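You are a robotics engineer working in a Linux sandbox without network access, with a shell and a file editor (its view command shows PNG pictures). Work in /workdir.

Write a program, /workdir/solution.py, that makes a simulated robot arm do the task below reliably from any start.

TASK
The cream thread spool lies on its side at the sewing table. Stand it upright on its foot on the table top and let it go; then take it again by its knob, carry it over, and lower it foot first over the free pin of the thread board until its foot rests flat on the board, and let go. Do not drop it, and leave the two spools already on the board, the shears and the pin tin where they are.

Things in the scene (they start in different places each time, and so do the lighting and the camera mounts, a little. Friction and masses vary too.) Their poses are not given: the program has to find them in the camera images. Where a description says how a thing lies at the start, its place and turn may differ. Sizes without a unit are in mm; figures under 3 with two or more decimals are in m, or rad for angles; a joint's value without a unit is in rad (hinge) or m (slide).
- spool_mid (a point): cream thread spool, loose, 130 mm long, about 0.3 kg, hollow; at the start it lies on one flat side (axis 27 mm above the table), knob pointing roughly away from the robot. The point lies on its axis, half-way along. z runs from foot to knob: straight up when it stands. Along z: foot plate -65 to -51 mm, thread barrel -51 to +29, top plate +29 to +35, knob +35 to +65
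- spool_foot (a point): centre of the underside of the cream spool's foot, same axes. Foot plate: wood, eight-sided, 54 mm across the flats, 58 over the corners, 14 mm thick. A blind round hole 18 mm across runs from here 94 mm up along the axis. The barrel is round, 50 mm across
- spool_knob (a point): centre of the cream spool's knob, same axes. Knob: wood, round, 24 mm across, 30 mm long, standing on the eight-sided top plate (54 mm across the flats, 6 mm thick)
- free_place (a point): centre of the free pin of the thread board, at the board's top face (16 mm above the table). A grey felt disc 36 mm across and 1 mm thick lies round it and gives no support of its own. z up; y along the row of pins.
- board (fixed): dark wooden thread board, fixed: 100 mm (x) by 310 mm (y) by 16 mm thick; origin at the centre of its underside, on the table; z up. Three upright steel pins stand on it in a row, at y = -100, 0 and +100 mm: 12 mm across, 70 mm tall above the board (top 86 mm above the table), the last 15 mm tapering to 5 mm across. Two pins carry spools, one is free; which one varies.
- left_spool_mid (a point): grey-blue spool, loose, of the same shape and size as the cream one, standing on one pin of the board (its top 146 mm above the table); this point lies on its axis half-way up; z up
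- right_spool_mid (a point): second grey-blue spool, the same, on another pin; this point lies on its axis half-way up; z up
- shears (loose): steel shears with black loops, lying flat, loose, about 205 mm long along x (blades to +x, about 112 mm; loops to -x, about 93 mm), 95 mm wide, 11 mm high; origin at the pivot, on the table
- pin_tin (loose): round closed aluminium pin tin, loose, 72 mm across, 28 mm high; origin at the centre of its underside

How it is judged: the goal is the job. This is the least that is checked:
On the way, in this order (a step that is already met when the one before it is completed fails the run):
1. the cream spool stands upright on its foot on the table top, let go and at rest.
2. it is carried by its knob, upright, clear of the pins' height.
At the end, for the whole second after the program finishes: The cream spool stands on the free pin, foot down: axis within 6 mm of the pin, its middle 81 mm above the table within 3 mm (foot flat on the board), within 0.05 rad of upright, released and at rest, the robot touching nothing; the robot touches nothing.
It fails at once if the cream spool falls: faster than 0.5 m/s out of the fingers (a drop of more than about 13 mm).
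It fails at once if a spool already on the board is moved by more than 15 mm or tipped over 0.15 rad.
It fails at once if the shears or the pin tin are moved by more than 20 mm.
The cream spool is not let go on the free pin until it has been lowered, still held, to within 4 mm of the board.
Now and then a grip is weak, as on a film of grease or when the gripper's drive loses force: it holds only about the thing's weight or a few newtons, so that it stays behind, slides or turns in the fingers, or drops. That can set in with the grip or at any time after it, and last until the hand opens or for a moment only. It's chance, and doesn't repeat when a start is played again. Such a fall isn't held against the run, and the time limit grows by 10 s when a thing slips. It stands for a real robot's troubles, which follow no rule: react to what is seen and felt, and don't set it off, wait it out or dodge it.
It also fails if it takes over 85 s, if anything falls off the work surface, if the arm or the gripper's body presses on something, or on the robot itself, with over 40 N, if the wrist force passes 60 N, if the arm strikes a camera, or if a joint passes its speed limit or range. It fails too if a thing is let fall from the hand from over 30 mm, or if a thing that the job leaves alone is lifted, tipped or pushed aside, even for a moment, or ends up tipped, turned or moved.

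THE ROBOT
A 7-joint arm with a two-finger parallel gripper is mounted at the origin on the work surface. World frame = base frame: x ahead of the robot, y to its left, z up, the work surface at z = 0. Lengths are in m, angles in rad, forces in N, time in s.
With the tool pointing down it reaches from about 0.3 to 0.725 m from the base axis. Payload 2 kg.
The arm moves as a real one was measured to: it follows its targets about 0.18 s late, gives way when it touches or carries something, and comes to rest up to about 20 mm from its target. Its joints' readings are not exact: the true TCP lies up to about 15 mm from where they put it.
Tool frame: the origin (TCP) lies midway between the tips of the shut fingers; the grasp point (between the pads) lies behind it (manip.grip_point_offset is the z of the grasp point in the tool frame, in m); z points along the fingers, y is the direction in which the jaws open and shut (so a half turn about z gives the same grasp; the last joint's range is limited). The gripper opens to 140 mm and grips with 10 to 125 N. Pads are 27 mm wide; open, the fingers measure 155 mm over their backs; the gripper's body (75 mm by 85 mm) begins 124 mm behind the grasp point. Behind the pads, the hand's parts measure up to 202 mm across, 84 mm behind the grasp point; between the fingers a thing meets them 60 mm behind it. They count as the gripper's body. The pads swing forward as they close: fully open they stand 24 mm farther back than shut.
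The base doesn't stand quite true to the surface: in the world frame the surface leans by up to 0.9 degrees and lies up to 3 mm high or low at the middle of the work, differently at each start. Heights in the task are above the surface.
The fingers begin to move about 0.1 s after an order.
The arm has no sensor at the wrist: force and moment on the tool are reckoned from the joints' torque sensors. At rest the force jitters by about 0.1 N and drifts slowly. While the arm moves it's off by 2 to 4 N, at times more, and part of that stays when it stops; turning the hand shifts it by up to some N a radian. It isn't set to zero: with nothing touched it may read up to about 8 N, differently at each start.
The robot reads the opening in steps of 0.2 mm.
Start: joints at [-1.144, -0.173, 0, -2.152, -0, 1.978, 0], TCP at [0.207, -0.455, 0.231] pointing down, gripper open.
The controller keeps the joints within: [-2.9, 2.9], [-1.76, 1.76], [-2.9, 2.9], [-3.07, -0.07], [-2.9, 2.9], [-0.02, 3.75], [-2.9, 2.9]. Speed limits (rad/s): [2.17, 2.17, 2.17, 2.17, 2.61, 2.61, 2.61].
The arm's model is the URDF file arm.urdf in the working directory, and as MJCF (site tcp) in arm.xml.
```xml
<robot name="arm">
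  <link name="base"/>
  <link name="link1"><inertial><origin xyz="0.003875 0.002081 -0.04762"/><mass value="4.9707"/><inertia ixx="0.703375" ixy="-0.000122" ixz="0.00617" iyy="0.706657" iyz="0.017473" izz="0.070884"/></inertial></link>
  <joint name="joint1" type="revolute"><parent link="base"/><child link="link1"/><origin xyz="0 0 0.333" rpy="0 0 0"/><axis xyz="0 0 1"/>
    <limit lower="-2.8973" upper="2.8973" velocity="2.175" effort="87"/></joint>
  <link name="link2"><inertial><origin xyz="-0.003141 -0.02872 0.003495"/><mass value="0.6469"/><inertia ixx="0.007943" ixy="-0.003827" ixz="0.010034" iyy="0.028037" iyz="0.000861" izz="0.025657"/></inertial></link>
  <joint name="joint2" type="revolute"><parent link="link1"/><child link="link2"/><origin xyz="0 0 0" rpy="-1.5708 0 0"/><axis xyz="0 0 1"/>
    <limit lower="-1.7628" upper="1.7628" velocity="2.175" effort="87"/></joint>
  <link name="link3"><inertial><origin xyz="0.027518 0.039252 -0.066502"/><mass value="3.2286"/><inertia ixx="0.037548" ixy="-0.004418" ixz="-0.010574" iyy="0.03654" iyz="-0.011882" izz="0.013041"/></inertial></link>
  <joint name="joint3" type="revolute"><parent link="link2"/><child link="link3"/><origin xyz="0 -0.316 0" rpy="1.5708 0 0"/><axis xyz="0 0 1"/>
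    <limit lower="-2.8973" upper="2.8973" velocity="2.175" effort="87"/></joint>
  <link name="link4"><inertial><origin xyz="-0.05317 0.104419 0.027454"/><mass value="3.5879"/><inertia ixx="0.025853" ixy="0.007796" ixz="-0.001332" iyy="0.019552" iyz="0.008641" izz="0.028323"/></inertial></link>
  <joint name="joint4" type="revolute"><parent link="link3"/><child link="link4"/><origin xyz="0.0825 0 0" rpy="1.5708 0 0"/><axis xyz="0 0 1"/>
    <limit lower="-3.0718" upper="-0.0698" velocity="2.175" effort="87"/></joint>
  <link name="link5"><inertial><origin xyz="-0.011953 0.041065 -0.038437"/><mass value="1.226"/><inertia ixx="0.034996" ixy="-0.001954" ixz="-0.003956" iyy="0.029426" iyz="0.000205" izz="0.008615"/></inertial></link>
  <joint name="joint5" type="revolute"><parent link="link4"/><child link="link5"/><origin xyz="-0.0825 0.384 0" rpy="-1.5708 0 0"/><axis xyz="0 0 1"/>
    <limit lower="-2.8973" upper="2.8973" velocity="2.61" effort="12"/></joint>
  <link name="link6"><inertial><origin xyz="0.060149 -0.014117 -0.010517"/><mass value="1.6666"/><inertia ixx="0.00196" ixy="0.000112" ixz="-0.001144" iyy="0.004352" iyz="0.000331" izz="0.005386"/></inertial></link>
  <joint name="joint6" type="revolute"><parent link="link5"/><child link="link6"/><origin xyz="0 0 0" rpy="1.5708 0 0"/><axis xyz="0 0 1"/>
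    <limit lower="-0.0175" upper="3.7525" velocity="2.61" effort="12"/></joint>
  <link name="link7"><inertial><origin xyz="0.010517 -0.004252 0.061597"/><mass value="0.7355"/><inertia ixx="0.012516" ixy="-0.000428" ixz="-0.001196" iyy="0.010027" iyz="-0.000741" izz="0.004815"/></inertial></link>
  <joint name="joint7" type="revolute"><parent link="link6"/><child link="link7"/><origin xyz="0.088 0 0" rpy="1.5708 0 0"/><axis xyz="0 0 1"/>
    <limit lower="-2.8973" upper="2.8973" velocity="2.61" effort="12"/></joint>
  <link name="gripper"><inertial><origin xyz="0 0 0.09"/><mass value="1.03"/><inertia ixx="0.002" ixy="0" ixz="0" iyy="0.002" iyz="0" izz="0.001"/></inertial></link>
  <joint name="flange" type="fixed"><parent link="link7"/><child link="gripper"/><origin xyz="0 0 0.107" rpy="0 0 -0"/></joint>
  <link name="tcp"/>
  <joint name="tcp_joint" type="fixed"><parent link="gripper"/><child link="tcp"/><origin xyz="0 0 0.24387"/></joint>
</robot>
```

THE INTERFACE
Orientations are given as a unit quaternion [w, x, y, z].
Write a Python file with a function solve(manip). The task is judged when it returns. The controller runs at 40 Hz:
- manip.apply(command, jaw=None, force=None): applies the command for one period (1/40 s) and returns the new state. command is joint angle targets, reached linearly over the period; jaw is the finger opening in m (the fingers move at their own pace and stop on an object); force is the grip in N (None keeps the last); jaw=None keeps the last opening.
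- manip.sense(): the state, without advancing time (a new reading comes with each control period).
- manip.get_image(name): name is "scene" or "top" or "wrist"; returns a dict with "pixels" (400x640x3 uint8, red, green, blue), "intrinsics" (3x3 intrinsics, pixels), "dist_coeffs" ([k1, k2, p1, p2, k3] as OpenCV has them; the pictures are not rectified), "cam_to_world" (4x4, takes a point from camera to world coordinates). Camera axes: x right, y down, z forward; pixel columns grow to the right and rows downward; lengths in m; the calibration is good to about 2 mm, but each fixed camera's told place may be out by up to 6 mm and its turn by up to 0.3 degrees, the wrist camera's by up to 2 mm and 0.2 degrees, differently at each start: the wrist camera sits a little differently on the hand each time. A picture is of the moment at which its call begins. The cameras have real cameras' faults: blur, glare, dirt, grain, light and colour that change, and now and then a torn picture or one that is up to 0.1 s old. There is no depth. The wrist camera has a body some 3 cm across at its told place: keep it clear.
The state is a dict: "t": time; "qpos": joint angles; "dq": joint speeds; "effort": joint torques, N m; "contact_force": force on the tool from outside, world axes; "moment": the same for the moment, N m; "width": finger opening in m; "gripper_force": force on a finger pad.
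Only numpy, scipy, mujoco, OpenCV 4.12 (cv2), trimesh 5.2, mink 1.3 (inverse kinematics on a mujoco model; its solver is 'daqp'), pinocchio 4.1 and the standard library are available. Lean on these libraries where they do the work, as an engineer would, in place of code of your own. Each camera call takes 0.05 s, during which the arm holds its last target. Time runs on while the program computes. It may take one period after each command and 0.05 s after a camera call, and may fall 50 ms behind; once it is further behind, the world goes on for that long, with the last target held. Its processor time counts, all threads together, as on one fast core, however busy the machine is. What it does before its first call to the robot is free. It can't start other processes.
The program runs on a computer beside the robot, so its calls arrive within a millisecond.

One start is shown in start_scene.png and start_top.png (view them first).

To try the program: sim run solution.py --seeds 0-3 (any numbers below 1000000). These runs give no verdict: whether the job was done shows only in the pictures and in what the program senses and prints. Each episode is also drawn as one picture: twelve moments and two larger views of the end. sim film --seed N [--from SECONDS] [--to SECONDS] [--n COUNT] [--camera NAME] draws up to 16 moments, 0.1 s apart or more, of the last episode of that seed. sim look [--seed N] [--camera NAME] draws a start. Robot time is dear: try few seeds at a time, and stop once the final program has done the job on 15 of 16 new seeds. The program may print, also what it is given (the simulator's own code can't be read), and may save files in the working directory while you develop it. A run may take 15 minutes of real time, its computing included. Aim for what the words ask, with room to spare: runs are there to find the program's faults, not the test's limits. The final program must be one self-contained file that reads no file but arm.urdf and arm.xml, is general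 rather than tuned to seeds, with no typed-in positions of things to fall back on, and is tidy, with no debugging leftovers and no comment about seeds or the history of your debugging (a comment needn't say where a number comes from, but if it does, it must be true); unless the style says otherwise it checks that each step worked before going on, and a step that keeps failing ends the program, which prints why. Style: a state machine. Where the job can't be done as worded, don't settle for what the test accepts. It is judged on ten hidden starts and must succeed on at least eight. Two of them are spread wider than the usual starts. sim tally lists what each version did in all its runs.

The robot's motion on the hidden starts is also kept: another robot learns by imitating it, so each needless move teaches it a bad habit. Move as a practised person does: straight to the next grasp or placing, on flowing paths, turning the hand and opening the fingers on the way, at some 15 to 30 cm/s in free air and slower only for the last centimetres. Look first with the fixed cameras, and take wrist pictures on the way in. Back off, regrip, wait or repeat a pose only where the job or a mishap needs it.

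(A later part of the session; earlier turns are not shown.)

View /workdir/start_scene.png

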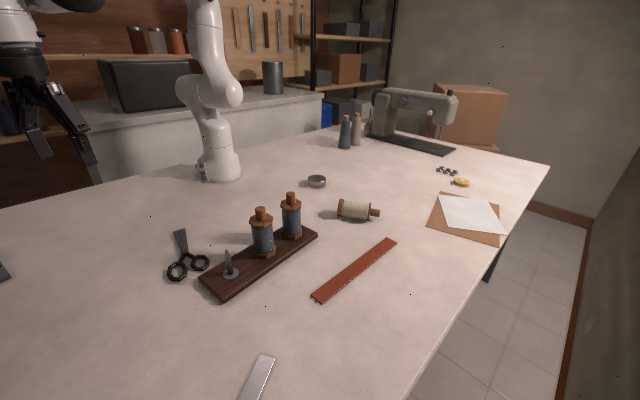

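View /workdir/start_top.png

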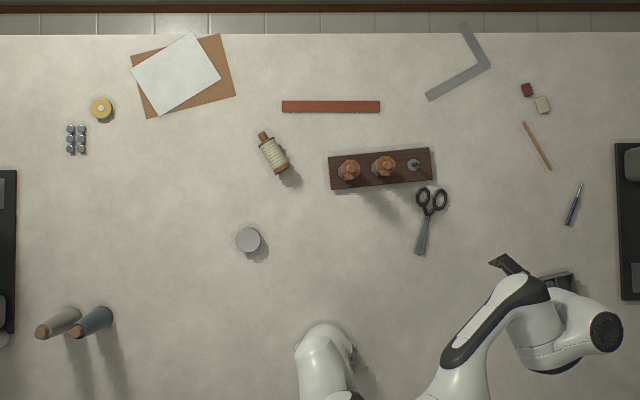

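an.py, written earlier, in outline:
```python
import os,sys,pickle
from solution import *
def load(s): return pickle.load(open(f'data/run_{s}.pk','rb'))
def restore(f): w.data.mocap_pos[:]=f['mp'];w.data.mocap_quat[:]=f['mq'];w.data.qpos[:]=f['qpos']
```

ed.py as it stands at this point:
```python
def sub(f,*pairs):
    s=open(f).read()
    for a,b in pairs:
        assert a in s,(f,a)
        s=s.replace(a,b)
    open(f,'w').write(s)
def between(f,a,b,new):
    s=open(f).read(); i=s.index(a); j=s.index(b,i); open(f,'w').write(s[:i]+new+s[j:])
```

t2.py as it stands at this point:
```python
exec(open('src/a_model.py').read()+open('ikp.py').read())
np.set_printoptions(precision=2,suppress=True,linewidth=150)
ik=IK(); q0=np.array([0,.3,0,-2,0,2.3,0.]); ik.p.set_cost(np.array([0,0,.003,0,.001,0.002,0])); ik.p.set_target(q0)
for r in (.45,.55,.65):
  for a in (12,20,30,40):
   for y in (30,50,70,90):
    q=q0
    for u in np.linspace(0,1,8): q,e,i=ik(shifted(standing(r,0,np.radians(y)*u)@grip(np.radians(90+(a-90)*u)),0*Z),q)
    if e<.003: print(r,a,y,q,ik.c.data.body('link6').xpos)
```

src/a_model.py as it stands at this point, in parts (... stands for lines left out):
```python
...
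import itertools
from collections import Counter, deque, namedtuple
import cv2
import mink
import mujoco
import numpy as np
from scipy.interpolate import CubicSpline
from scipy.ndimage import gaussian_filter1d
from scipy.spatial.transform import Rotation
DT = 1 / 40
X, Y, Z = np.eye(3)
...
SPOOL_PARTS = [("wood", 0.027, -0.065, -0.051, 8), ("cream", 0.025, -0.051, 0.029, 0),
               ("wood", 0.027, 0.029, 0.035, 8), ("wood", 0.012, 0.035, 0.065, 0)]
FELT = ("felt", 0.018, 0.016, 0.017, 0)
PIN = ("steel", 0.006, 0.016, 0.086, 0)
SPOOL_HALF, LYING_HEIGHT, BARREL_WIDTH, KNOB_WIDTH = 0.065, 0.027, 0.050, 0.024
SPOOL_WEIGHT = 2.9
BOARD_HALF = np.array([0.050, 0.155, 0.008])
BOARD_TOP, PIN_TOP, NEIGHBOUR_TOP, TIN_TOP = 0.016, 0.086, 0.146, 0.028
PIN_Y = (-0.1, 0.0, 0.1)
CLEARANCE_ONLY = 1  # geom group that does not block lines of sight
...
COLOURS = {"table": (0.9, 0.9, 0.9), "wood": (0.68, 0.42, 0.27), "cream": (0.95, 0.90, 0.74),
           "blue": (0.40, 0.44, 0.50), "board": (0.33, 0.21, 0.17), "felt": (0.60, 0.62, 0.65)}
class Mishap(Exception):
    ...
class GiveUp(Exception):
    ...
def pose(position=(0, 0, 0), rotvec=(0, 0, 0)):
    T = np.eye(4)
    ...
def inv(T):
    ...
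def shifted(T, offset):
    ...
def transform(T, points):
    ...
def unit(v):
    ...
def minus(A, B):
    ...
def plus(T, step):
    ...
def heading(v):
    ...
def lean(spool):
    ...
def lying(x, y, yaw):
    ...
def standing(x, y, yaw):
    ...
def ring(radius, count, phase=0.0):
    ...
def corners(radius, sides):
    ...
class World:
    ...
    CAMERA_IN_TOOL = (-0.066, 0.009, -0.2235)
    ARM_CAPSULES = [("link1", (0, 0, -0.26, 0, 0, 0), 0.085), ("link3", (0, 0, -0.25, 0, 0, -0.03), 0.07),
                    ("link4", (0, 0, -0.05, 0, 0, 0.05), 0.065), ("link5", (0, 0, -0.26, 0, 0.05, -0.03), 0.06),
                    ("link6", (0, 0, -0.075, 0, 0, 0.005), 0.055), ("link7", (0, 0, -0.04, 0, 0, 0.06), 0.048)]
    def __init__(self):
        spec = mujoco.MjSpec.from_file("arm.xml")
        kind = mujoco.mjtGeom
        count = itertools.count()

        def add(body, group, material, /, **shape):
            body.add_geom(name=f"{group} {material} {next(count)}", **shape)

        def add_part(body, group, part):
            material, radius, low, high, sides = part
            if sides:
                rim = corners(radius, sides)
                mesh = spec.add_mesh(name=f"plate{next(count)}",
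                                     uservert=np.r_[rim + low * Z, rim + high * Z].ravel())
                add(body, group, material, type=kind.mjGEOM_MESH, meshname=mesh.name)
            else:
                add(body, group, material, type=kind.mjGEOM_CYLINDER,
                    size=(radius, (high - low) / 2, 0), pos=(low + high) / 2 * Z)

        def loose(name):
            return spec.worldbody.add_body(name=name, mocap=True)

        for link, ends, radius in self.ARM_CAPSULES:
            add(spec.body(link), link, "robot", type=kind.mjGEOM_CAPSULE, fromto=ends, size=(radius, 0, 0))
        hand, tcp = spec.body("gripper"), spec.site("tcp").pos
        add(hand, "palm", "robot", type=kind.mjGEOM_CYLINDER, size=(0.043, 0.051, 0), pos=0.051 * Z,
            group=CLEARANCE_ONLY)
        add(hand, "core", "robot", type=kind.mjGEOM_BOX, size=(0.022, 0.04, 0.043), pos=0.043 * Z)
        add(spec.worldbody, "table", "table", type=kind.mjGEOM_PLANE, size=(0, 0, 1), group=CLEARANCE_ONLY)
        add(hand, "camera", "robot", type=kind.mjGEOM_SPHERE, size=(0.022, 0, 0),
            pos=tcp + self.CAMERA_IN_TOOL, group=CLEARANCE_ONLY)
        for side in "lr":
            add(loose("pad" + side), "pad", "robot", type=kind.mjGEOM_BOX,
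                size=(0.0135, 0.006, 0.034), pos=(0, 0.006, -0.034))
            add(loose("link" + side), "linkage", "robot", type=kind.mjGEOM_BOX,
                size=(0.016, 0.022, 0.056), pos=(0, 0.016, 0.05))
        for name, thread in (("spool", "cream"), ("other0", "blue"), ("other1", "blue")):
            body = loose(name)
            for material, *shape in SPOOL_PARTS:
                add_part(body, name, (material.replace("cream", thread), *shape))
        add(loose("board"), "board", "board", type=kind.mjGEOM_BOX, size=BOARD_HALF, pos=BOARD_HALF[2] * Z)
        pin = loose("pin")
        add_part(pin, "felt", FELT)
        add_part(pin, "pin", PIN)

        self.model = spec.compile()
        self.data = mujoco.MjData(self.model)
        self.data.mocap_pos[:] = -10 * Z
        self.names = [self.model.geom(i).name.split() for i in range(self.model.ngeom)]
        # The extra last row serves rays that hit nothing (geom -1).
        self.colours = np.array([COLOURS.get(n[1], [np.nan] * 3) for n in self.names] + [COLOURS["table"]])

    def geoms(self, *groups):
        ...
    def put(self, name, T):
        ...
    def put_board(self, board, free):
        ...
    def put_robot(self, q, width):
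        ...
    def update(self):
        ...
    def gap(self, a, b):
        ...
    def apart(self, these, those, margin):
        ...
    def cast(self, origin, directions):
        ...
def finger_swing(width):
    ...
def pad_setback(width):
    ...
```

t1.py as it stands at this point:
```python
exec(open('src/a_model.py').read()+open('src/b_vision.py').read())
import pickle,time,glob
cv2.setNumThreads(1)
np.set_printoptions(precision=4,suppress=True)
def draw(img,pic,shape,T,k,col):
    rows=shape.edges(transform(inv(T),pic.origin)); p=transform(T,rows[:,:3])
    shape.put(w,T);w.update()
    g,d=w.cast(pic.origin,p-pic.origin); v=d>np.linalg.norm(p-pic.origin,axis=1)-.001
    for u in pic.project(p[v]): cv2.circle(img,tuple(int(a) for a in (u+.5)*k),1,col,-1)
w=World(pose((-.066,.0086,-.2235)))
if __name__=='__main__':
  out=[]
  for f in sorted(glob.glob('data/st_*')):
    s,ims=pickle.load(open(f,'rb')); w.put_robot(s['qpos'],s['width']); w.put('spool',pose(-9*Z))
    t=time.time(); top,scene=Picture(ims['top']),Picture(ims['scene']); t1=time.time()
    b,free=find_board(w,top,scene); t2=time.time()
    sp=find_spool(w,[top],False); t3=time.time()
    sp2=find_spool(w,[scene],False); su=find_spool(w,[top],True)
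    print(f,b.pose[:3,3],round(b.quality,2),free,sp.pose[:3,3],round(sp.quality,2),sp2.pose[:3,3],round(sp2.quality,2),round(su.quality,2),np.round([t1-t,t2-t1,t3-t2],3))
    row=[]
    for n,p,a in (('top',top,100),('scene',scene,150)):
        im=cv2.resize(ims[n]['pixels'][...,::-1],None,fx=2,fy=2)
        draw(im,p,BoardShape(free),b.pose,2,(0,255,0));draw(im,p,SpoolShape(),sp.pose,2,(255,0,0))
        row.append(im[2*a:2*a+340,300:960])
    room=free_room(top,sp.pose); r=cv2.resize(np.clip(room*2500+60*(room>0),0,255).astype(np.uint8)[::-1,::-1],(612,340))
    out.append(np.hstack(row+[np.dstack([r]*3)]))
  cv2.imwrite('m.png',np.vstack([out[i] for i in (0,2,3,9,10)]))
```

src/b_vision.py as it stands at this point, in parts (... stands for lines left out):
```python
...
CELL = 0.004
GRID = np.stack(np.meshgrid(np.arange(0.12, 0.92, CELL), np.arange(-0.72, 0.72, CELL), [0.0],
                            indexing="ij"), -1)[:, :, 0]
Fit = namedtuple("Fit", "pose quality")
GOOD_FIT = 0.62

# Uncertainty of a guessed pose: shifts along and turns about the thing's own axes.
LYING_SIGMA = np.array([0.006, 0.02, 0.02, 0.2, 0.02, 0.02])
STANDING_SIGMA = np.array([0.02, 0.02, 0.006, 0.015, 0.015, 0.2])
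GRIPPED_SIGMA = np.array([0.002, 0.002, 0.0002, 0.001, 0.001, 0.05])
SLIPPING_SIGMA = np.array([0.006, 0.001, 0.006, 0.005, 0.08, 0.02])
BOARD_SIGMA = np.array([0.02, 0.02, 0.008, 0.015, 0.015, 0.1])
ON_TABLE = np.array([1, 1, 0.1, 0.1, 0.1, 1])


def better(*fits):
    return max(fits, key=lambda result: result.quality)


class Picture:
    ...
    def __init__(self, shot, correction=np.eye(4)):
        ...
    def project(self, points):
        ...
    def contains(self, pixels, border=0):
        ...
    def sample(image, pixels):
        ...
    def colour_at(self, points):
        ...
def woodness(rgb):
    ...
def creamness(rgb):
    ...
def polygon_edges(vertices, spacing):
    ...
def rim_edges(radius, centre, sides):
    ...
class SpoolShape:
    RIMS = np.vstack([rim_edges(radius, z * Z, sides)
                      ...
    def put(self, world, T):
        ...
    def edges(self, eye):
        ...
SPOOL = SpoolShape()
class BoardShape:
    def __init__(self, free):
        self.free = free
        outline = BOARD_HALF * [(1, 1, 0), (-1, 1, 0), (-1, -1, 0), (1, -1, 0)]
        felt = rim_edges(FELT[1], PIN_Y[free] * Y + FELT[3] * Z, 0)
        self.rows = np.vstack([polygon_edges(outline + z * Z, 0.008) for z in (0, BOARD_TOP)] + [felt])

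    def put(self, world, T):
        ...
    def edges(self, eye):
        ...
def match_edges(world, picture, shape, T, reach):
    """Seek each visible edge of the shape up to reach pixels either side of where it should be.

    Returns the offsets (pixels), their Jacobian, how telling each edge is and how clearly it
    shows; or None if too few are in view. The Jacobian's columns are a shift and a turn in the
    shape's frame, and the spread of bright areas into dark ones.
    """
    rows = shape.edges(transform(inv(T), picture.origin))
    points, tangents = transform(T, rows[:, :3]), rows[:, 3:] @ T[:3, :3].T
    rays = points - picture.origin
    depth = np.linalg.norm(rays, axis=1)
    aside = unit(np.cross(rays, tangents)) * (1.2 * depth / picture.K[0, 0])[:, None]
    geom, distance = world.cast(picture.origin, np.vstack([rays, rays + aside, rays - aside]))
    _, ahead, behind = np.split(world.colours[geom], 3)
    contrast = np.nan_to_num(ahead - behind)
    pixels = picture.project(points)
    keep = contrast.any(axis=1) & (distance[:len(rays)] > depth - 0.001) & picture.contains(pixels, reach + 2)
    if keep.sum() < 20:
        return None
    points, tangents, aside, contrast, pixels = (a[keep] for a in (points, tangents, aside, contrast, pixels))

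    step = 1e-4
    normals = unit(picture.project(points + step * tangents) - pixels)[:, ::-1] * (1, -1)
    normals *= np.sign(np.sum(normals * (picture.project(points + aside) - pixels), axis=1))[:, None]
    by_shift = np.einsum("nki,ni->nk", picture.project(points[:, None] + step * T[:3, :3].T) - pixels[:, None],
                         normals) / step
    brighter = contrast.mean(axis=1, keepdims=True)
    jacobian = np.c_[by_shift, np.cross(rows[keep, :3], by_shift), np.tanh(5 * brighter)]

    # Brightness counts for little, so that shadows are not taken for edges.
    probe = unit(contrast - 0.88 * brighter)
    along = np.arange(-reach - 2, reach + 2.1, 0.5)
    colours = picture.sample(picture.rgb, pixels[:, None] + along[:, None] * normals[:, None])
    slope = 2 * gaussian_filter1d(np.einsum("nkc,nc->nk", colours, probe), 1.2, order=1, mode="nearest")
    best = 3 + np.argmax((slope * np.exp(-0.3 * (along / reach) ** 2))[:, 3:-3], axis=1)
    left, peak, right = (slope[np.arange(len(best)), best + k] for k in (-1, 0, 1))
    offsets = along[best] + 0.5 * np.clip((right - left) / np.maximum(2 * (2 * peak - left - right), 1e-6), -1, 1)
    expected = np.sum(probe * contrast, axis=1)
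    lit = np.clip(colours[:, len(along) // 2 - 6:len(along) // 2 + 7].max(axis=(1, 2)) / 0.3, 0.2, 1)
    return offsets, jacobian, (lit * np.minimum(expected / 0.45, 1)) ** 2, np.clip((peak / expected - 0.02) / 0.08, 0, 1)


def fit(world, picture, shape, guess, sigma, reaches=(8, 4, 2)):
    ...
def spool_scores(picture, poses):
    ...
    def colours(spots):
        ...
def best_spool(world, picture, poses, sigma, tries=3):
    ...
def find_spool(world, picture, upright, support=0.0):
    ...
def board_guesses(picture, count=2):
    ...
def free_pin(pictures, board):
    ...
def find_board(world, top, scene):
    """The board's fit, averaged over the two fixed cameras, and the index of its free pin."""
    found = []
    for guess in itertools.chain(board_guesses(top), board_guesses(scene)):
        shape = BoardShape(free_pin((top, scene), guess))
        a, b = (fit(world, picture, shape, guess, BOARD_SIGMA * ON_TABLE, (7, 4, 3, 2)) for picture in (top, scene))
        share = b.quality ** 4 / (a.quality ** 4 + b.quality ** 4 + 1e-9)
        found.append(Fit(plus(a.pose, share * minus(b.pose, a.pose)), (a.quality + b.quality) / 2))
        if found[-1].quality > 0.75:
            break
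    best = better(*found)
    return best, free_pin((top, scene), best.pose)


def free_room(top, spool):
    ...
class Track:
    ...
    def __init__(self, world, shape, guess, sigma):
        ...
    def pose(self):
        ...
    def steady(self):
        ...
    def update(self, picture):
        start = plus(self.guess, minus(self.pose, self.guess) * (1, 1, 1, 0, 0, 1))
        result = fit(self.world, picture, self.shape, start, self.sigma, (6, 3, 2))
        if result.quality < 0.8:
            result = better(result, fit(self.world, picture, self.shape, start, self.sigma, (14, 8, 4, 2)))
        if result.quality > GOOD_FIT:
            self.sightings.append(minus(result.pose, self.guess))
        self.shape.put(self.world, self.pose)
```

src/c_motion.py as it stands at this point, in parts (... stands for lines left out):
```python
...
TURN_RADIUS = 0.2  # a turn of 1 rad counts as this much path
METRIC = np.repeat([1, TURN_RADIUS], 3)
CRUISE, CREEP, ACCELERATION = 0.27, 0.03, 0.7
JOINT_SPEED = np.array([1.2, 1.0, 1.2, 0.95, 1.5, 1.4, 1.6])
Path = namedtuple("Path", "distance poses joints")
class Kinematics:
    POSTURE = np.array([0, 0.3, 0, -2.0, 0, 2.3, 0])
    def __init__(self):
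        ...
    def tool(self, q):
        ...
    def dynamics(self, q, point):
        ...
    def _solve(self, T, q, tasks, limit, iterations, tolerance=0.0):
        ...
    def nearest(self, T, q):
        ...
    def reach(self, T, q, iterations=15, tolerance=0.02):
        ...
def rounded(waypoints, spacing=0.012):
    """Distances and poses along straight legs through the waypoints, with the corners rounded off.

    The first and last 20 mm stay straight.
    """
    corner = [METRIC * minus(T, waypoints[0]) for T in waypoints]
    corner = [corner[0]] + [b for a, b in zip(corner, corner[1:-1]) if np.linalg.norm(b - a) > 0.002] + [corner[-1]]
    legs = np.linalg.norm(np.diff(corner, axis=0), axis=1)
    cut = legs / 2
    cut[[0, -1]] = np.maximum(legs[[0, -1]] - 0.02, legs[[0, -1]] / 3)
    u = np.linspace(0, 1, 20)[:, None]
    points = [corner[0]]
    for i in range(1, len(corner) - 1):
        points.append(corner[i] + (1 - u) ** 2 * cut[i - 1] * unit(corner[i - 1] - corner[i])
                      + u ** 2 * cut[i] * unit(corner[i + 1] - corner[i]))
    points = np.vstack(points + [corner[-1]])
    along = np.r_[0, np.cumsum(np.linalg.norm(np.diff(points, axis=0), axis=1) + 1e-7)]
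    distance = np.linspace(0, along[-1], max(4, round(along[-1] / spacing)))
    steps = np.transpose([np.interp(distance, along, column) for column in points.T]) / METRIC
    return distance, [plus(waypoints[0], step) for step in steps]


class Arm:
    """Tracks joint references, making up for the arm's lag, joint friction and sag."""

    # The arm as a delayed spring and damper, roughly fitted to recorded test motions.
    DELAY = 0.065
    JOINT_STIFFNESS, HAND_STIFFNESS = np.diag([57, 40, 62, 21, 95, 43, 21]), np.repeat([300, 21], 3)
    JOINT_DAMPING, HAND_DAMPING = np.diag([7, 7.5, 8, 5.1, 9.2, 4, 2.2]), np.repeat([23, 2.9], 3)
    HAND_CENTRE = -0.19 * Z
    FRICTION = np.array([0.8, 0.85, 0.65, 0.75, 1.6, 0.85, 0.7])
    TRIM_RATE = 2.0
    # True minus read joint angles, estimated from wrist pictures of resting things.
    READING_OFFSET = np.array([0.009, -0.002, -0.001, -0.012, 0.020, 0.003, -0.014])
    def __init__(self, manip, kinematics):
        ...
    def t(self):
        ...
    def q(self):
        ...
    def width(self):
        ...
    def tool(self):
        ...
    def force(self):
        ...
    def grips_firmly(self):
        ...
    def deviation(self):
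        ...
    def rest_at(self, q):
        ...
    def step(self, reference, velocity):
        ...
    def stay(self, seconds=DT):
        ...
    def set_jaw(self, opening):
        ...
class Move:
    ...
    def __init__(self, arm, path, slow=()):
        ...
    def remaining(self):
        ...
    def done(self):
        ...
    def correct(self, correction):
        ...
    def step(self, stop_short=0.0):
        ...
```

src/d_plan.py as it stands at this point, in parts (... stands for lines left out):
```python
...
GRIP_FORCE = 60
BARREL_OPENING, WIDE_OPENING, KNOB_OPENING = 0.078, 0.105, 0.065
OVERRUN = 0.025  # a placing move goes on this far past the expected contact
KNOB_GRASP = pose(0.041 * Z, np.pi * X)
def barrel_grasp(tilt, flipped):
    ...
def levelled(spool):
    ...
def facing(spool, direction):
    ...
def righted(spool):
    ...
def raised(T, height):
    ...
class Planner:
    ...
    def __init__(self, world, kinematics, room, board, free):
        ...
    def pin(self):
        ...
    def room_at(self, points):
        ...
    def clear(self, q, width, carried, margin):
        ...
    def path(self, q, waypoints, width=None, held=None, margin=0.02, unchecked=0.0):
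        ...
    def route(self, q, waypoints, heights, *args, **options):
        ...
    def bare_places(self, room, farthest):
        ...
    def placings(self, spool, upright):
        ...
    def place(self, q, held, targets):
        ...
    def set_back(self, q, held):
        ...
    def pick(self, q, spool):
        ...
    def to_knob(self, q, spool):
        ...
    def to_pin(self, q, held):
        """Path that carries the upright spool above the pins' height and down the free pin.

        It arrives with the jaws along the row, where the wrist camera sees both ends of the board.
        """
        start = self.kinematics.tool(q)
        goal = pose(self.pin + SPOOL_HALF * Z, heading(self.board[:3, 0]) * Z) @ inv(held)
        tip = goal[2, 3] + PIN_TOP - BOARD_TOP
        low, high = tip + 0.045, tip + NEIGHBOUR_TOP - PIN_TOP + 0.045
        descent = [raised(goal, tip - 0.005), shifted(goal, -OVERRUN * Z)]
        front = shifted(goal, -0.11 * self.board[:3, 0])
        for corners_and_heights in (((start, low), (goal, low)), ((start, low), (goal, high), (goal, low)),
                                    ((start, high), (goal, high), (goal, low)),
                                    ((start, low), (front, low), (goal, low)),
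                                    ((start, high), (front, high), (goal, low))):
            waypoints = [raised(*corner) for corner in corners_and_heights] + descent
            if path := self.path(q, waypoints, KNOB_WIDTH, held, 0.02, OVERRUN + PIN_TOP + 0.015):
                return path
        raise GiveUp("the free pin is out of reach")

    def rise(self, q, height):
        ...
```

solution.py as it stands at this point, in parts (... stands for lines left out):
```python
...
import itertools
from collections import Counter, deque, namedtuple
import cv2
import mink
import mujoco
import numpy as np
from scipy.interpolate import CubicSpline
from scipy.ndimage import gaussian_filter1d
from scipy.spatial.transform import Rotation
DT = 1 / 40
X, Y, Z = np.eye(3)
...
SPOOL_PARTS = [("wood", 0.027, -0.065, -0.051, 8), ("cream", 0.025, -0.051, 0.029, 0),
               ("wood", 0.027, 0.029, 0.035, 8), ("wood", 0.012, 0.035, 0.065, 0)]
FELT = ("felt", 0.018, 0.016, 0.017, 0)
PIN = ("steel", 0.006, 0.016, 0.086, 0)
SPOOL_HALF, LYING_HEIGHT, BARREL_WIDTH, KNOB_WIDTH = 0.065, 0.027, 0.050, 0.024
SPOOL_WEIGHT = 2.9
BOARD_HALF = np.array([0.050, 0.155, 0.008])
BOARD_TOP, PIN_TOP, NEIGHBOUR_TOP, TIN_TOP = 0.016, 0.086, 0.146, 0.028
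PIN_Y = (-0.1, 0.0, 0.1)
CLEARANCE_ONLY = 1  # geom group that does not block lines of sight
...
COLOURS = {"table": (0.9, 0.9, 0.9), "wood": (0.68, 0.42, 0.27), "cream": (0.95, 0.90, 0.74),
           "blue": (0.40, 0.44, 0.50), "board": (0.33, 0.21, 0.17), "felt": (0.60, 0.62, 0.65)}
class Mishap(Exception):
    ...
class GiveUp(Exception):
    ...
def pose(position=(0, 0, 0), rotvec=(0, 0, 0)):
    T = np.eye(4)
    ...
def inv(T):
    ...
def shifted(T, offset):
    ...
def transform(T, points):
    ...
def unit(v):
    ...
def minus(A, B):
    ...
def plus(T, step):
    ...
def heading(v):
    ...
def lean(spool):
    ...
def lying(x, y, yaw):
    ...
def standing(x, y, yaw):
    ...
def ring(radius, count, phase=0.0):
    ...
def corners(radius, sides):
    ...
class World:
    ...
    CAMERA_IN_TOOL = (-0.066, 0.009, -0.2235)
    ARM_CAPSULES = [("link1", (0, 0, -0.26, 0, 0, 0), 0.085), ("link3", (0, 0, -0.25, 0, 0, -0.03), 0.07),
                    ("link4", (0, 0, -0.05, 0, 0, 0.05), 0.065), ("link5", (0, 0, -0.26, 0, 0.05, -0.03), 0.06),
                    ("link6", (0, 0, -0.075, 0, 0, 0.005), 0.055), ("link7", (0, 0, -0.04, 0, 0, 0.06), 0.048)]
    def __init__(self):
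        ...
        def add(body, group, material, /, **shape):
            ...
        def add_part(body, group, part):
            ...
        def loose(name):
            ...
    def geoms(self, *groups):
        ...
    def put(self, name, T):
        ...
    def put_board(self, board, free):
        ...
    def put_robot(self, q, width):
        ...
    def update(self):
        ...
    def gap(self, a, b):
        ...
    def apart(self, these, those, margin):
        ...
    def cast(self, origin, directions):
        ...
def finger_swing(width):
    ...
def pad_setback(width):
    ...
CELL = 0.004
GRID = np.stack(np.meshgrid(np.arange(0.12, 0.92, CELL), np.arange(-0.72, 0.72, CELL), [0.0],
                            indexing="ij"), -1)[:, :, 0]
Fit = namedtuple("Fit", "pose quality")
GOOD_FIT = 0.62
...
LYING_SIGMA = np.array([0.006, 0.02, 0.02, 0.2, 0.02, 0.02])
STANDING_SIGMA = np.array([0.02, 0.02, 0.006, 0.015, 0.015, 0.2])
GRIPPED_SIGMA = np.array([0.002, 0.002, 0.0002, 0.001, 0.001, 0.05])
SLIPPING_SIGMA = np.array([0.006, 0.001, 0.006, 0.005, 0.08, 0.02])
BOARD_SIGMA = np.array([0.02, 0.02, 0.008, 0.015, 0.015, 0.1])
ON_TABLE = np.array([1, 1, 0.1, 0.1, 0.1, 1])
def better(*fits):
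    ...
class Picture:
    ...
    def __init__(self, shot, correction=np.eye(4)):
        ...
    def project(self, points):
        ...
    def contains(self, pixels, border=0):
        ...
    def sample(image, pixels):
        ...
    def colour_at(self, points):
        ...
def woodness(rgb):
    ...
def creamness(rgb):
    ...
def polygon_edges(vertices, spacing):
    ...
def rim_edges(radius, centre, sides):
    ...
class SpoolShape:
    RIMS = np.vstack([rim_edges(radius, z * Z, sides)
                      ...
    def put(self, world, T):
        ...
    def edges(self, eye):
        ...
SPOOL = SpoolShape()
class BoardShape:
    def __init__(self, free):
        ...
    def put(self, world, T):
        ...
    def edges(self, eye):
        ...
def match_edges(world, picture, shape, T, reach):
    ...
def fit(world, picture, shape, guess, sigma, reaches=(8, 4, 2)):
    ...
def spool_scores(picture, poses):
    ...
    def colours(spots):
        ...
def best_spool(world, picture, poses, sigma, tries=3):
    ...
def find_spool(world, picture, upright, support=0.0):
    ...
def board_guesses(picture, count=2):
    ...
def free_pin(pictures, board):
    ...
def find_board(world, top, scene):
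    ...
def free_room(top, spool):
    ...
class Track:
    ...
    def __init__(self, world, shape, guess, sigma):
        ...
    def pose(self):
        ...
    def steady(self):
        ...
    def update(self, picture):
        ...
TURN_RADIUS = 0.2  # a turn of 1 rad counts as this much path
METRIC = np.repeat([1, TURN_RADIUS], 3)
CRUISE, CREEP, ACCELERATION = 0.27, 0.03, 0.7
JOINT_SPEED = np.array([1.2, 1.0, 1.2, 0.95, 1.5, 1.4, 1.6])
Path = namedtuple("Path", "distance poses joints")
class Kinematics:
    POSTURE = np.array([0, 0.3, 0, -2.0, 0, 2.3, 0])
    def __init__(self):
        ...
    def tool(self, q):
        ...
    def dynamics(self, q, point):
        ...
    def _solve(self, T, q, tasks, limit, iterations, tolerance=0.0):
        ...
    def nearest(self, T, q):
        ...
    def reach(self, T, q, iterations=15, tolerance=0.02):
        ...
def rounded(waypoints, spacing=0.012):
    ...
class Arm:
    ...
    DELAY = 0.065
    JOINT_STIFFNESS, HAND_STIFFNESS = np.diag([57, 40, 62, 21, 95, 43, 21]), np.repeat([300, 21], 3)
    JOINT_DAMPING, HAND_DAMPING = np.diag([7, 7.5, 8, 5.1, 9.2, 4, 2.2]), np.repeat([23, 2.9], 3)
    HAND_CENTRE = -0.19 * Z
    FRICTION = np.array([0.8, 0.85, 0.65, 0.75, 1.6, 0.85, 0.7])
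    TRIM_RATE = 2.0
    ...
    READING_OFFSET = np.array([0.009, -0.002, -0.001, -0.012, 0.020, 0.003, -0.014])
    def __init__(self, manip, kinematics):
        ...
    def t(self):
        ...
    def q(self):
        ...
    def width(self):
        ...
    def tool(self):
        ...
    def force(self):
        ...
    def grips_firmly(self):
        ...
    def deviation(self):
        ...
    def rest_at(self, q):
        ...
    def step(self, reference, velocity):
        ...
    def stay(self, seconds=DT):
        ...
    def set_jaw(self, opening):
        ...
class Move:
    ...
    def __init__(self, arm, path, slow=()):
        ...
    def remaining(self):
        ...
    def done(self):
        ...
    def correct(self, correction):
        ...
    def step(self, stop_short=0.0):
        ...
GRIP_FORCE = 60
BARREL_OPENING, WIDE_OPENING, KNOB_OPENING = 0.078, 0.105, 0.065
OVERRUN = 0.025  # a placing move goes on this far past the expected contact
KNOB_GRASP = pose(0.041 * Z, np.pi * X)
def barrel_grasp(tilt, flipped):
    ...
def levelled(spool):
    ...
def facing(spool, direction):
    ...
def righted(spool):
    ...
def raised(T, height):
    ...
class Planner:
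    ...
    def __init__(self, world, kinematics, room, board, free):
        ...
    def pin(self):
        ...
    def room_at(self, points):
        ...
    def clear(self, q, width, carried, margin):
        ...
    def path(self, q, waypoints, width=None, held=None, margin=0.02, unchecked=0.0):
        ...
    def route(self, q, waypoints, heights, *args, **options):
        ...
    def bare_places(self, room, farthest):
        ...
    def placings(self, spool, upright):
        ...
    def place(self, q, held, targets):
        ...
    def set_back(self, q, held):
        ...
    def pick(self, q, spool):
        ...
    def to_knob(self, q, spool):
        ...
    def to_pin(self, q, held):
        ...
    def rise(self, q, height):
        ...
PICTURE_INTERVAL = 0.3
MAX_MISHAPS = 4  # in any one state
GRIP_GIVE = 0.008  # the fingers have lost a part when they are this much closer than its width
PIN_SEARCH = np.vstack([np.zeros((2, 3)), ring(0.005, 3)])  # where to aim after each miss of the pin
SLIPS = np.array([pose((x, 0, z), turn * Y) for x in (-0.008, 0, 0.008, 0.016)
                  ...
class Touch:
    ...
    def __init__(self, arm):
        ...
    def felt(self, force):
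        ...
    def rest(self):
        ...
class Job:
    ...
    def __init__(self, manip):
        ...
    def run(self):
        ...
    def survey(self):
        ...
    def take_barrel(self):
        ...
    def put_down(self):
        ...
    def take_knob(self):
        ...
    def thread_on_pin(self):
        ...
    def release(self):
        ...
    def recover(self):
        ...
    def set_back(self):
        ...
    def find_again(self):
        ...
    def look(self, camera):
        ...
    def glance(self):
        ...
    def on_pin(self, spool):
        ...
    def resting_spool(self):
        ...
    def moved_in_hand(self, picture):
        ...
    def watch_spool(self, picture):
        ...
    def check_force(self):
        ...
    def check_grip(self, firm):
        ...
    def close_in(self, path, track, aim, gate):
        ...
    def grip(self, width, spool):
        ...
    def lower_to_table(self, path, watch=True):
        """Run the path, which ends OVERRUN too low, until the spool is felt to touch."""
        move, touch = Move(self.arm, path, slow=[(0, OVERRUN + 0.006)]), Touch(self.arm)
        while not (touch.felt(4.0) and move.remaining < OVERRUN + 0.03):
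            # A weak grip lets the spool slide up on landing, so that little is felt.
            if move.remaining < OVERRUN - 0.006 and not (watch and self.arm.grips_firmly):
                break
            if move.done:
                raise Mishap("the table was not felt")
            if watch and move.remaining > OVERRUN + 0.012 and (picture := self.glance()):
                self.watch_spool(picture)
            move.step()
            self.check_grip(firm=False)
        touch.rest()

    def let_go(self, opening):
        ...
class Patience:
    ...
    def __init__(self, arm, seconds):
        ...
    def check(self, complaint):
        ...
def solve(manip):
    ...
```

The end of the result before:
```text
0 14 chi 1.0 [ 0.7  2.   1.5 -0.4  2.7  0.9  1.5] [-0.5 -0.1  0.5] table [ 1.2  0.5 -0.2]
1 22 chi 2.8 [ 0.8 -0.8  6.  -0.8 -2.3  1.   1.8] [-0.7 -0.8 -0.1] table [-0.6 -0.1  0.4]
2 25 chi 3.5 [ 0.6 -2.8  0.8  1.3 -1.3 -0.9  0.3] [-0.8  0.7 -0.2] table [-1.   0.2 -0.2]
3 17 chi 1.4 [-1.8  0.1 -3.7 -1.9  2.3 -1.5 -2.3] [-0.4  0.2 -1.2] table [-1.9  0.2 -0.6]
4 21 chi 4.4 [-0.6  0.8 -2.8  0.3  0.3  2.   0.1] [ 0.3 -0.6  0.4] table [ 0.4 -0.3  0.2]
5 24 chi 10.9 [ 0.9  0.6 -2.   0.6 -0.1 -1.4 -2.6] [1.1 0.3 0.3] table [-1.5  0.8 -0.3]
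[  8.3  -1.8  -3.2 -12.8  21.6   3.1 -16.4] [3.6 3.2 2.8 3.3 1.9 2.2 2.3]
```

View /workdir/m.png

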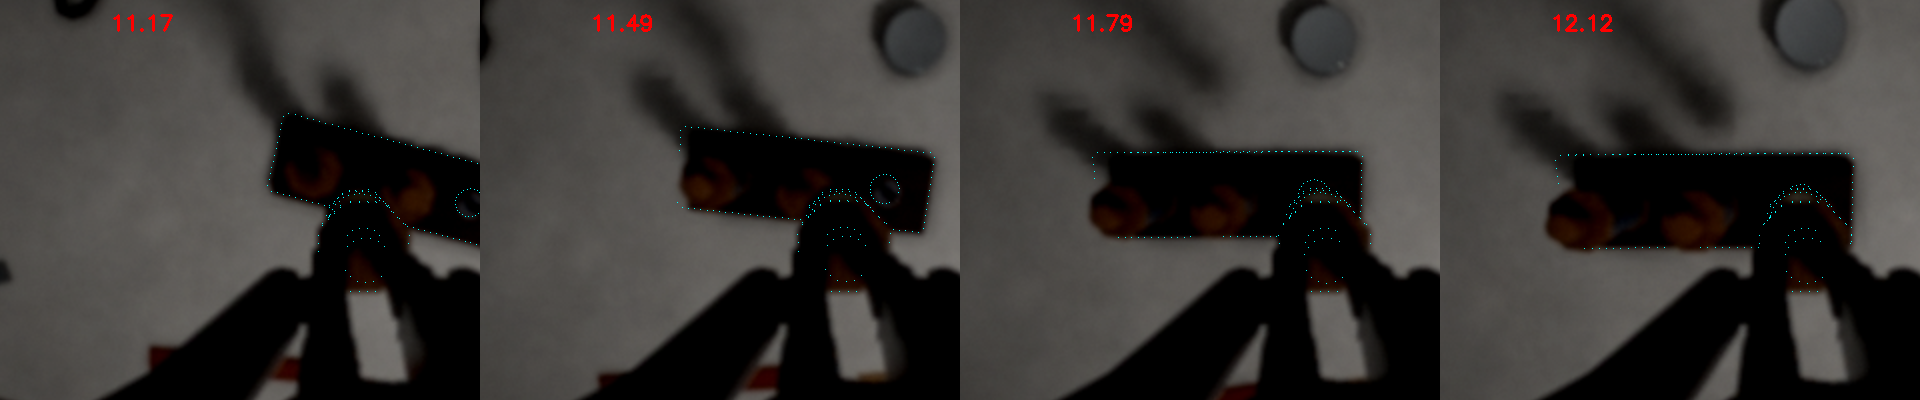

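```bash
cd /workdir; python - <<'E'
from an import *
o=[]
for s,ts in ((5,(11.49,12.42)),(1,(13.38,14.0)),(2,(13.69,14.3))):
  L=load(s); r=[]
  for t in ts:
    n,st,im=min(L['ims'],key=lambda x:abs(x[1]['t']-t)); x0=190 if s==5 else 260; c=im['pixels'][140:250,x0:x0+220,::-1]/255.
    r.append(np.clip(c*2.3,0,1)**.5*255)
    if s==5 and t>12: print(im['pixels'][166:186,345].T,im['pixels'][195,350:368].T,im['pixels'][216:232,262].T,sep='\n')
  o.append(np.hstack(r))
cv2.imwrite('m.png',cv2.resize(np.vstack(o).astype(np.uint8),None,fx=4,fy=4))
E
```

View /workdir/m.png

```text
[[100  98  95  87  79  58  34  14   0   0   0   0   0   0   0   0   0   0   2   0]
 [ 98  95  92  84  76  56  29   9   0   0   0   0   0   0   0   0   0   0   0   0]
 [ 93  90  87  80  73  54  28   8   0   0   0   0   0   0   0   0   0   0   0   0]]
[[  0   2   0  14  37  60  79  86  90  93  95  98 100 103 105 106 106 108]
 [  0   0   0   0  27  54  74  83  87  90  92  95  98 100 102 103 103 105]
 [  0   0   0   0  22  50  70  80  83  86  89  92  95  96  98 100 100 102]]
[[31 22 27 41 60 77 84 87 87 87 89 92 92 93 93 95]
 [ 5  0  8 28 51 71 82 84 86 84 86 89 89 90 90 92]
 [ 0  0  0 21 47 67 77 80 82 82 83 86 86 87 87 89]]
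```

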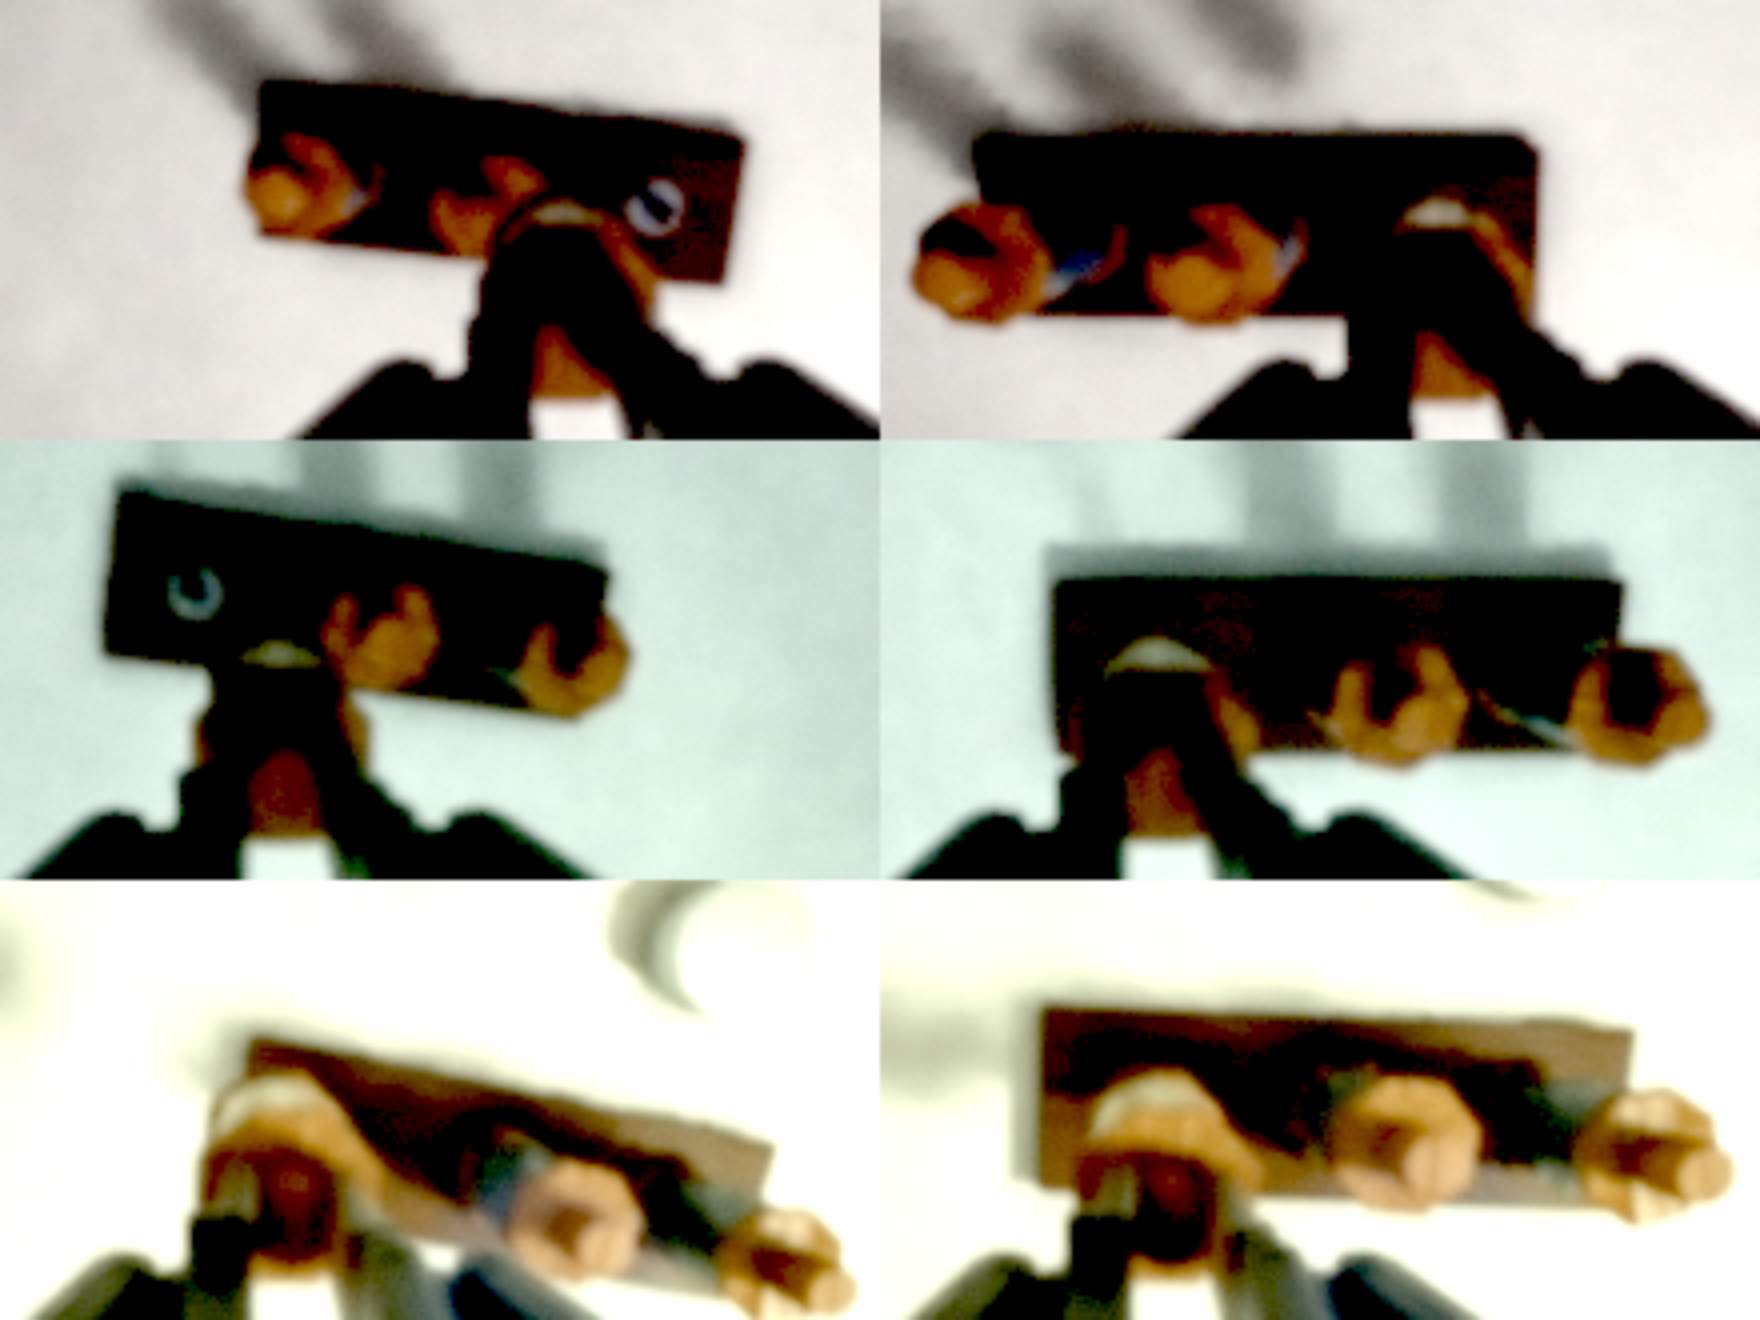

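```bash
cd /workdir; python - <<'E'
from ed import *
sub('src/a_model.py',('''        for name, thread in (("spool", "cream"), ("other0", "blue"), ("other1", "blue")):
            body = loose(name)
            for material, *shape in SPOOL_PARTS:
                add_part(body, name, (material.replace("cream", thread), *shape))
''','''        for name, parts in (("spool", SPOOL_PARTS), ("other0", NEIGHBOUR_PARTS), ("other1", NEIGHBOUR_PARTS)):
            body = loose(name)
            for part in parts:
                add_part(body, name, part)
'''),('FELT = (','''# How the spools on the board are turned is not known, so their plates count as round.
NEIGHBOUR_PARTS = [(material.replace("cream", "blue"), 0.0278 if sides else radius, low, high, 0)
                   for material, radius, low, high, sides in SPOOL_PARTS]
FELT = ('''))
sub('src/b_vision.py',('''        self.rows = np.vstack([polygon_edges(outline + z * Z, 0.008) for z in (0, BOARD_TOP)] + [felt])''','''        _, radius, low, high, _ = NEIGHBOUR_PARTS[2]
        plates = [rim_edges(radius, y * Y + (BOARD_TOP + SPOOL_HALF + high) * Z, 0) for y in np.delete(PIN_Y, free)]
        self.rows = np.vstack([polygon_edges(outline + z * Z, 0.011) for z in (0, BOARD_TOP)] + [felt] + plates)'''.replace("low, high, _","_, high, _")),
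('''    lit = np.clip(colours[:, len(along) // 2 - 6:len(along) // 2 + 7].max(axis=(1, 2)) / 0.3, 0.2, 1)
    return offsets, jacobian, (lit * np.minimum(expected / 0.45, 1)) ** 2, np.clip((peak / expected - 0.02) / 0.08, 0, 1)''',
'''    # Where no wood colour shows, the edge lies in deep shade and may be a shadow's own.
    warmth = (colours[:, np.abs(along) <= 3] @ (1, 0, -1)).max(axis=1)
    telling = (np.clip(warmth / 0.12, 0.3, 1) * np.minimum(expected / 0.4, 1)) ** 2
    return offsets, jacobian, telling, np.clip((peak / expected - 0.02) / 0.08, 0, 1)'''),
("(1, 1, 1, 0, 0, 1)","(1, 1, 0, 0, 0, 1)"),("BOARD_SIGMA = np.array([0.02, 0.02, 0.008, 0.015, 0.015, 0.1])","BOARD_SIGMA = np.array([0.02, 0.02, 0.002, 0.007, 0.007, 0.1])"),
("[0.006, 0.02, 0.02, 0.2","[0.004, 0.02, 0.02, 0.2"),("[0.02, 0.02, 0.006, 0.015","[0.02, 0.02, 0.004, 0.015"),("ON_TABLE = np.array([1, 1, 0.1, 0.1, 0.1, 1])\n",""),("BOARD_SIGMA * ON_TABLE","BOARD_SIGMA"))
sub('src/c_motion.py',("[0.009, -0.002, -0.001, -0.012, 0.020, 0.003, -0.014]","[0.008, -0.002, -0.003, -0.013, 0.021, 0.003, -0.016]"))
sub('src/d_plan.py',("        front = shifted(goal,","        if np.hypot(*(start - goal)[:2, 3]) < 0.02 and (path := self.path(q, [raised(start, tip + 0.035)] + descent)):\n            return path\n        front = shifted(goal,"))
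E
bash go.sh; cat > t9.py <<'E'
from an import *
for s in map(int,sys.argv[1:]):
    L=load(s); fs={f['im']:f for f in L['fits'][::-1] if f['free'] is not None and L['ims'][f['im']][0]=='wrist'}; fs=[fs[i] for i in sorted(fs)]; tr=Track(w,shape(fs[0]),righted(fs[0]['guess']),BOARD_SIGMA); o=[]
    for f in fs+L['fits'][-1:]:
        nm,st,im=L['ims'][f['im']]; restore(f); q=st['qpos']+Arm.READING_OFFSET; p=Picture(im,k.tool(q)@inv(k.tool(st['qpos']))); i=w.model.body('spool').mocapid[0]; C=k.tool(q)@inv(k.tool(f['qpos'])); w.data.mocap_pos[i]=transform(C,w.data.mocap_pos[i]); w.put_robot(q,st['width'])
        tr.update(p); r=fit(w,p,tr.shape,plus(tr.guess,minus(tr.pose,tr.guess)*(1,1,0,0,0,1)),BOARD_SIGMA,(6,3,2)); o+=[transform(r.pose,PIN_Y[tr.shape.free]*Y+.016*Z)*1e3,'%.2f'%r.quality]
    print(s,*o,'spool',transform(C@f['pose'],-.065*Z)*1e3)
E
python t9.py 0 1 2 3 4 5
```

```text
0 [611.4 379.5  18.5] 0.89 [611.4 378.9  19.1] 0.89 [611.7 377.9  19.2] 0.90 [611.7 377.8  19.7] 0.94 [611.6 377.9  19.8] 0.91 [611.3 378.4  20.4] 0.94 [611.5 378.3  20.9] 0.90 spool [609.6 380.8  24. ]
1 [ 378.3 -306.6   16. ] 0.85 [ 377.8 -306.3   15.2] 0.90 [ 377.4 -306.5   16. ] 0.89 [ 376.8 -306.7   16. ] 0.93 [ 375.8 -307.3   16.6] 0.83 spool [ 376.7 -309.6   15.4]
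2 [492.6 102.8  16. ] 0.00 [489.5 103.   15.7] 0.93 [489.6 102.8  16.6] 0.90 [490.2 102.7  16.7] 0.93 [490.2 102.8  16.5] 0.90 [490.2 102.8  16.6] 0.90 spool [477.4 203.4 -67. ]
3 [488.6 312.4  16.6] 0.89 [488.5 312.5  16.1] 0.89 [488.7 312.5  16.4] 0.85 [488.4 313.2  16.5] 0.95 [487.5 313.9  16.4] 0.85 spool [490.9 313.5   9.5]
4 [611.1 210.9  15.9] 0.84 [611.1 210.6  16.1] 0.91 [611.7 209.9  15.3] 0.92 [611.4 210.2  15.9] 0.91 [610.8 210.   16.7] 0.93 spool [611.  211.   18.7]
5 [489.3 261.9  15.8] 0.88 [488.3 262.1  15.8] 0.83 [486.8 261.7  16. ] 0.70 [489.4 262.4  16.2] 0.89 [488.  262.2  16.3] 0.80 [486.  261.8  16.9] 0.70 spool [487.1 260.1  23.1]
```

```bash
cd /workdir; sed -i 's/touch.felt(4.0) and/touch.felt(3.0) and/' src/e_job.py
cat > go.sh <<'E'
cat src/*.py > solution.py; cat solution.py devtail.py $INJ > dev.py
for s in "$@"; do sim run dev.py --seeds $s | grep -v '^1 run\|printed:' | sed 's/peaks.*limit)://; s/  */ /g; s/drawn, picture: .workdir.//; s/ of it while the program computed/ cpu/' | tr '\n' '|'; echo; mv data/last.pk data/run_$s.pk; done
E
bash go.sh 5 2 22 39 36 8 9 63
```

```text
seed 5: ran (16.97 s, 0.12 s cpu)| {'wrist_N': 5.6, 'joint_speed': 0.75}| 0.0 s survey| 0.0 s take_barrel| 3.0 s put_down| 6.9 s take_knob| 9.2 s thread_on_pin| 13.9 s the foot met the board -1.2 mm from the height seen| 13.9 s release| Done: the cream spool stands on the free pin.|seed 5 pics/film_28_5.png|
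seed 2: ran (16.08 s, 0.33 s cpu)| {'wrist_N': 5.14, 'joint_speed': 0.7}| 0.0 s survey| 0.0 s take_barrel| 3.7 s put_down| 7.1 s take_knob| 9.4 s thread_on_pin| 13.7 s the foot met the board +1.2 mm from the height seen| 13.7 s release| Done: the cream spool stands on the free pin.|seed 2 pics/film_29_2.png|
seed 22: ran (16.11 s, 0.18 s cpu)| {'wrist_N': 6.51, 'joint_speed': 0.82}| 0.0 s survey| 0.0 s take_barrel| 4.2 s put_down| 7.9 s take_knob| 10.1 s thread_on_pin| 13.7 s the foot met the board -1.9 mm from the height seen| 13.7 s release| Done: the cream spool stands on the free pin.|seed 22 pics/film_30_22.png|
seed 39: ran (16.1 s, 0.1 s cpu)| {'wrist_N': 5.61, 'joint_speed': 0.8}| 0.0 s survey| 0.0 s take_barrel| 4.0 s put_down| 7.7 s take_knob| 9.8 s thread_on_pin| 13.7 s the foot met the board +1.9 mm from the height seen| 13.7 s release| Done: the cream spool stands on the free pin.|seed 39 pics/film_31_39.png|
seed 36: ran (21.5 s, 0.33 s cpu)| {'wrist_N': 5.97, 'joint_speed': 0.68}| 0.0 s survey| 0.0 s take_barrel| 3.5 s put_down| 5.4 s put_down did not work: the spool moved in the fingers| 5.4 s recover| 5.8 s put_down| 6.8 s take_knob| 11.0 s take_knob did not work: the spool is not seen there| 11.0 s recover| 11.2 s find_again| 12.1 s take_knob| 13.9 s thread_on_pin| 19.0 s the foot met the board -4.4 mm from the height seen| 19.0 s release| Done: the cream spool stands on the free pin.|seed 36 pics/film_32_36.png|
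seed 8: ran (15.88 s, 0.08 s cpu)| {'wrist_N': 16.41, 'joint_speed': 0.82}| 0.0 s survey| 0.0 s take_barrel| 3.3 s put_down| 6.8 s take_knob| 8.9 s thread_on_pin| 13.4 s the foot met the board +7.0 mm from the height seen| 13.4 s release| Done: the cream spool stands on the free pin.|seed 8 pics/film_33_8.png|
seed 9: ran (17.55 s, 0.1 s cpu)| {'wrist_N': 10.08, 'joint_speed': 0.73}| 0.0 s survey| 0.0 s take_barrel| 4.2 s put_down| 8.0 s take_knob| 10.2 s thread_on_pin| 15.1 s the foot met the board +7.0 mm from the height seen| 15.1 s release| Done: the cream spool stands on the free pin.|seed 9 pics/film_34_9.png|
seed 63: ran (22.71 s, 0.21 s cpu)| {'wrist_N': 6.35, 'joint_speed': 0.79}| 0.0 s survey| 0.0 s take_barrel| 4.7 s put_down| 7.2 s put_down did not work: the spool moved in the fingers| 7.2 s recover| 7.6 s put_down| 7.9 s put_down did not work: the spool moved in the fingers| 7.9 s recover| 8.2 s put_down| 10.0 s take_knob| 12.1 s thread_on_pin| 12.3 s thread_on_pin did not work: the grip went weak| 12.3 s recover| 12.6 s set_back| 13.3 s find_again| 13.8 s take_knob| 14.9 s thread_on_pin| 20.2 s the foot met the board -2.9 mm from the height seen| 20.2 s release| Done: the cream spool stands on the free pin.|seed 63 pics/film_35_63.png|
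```

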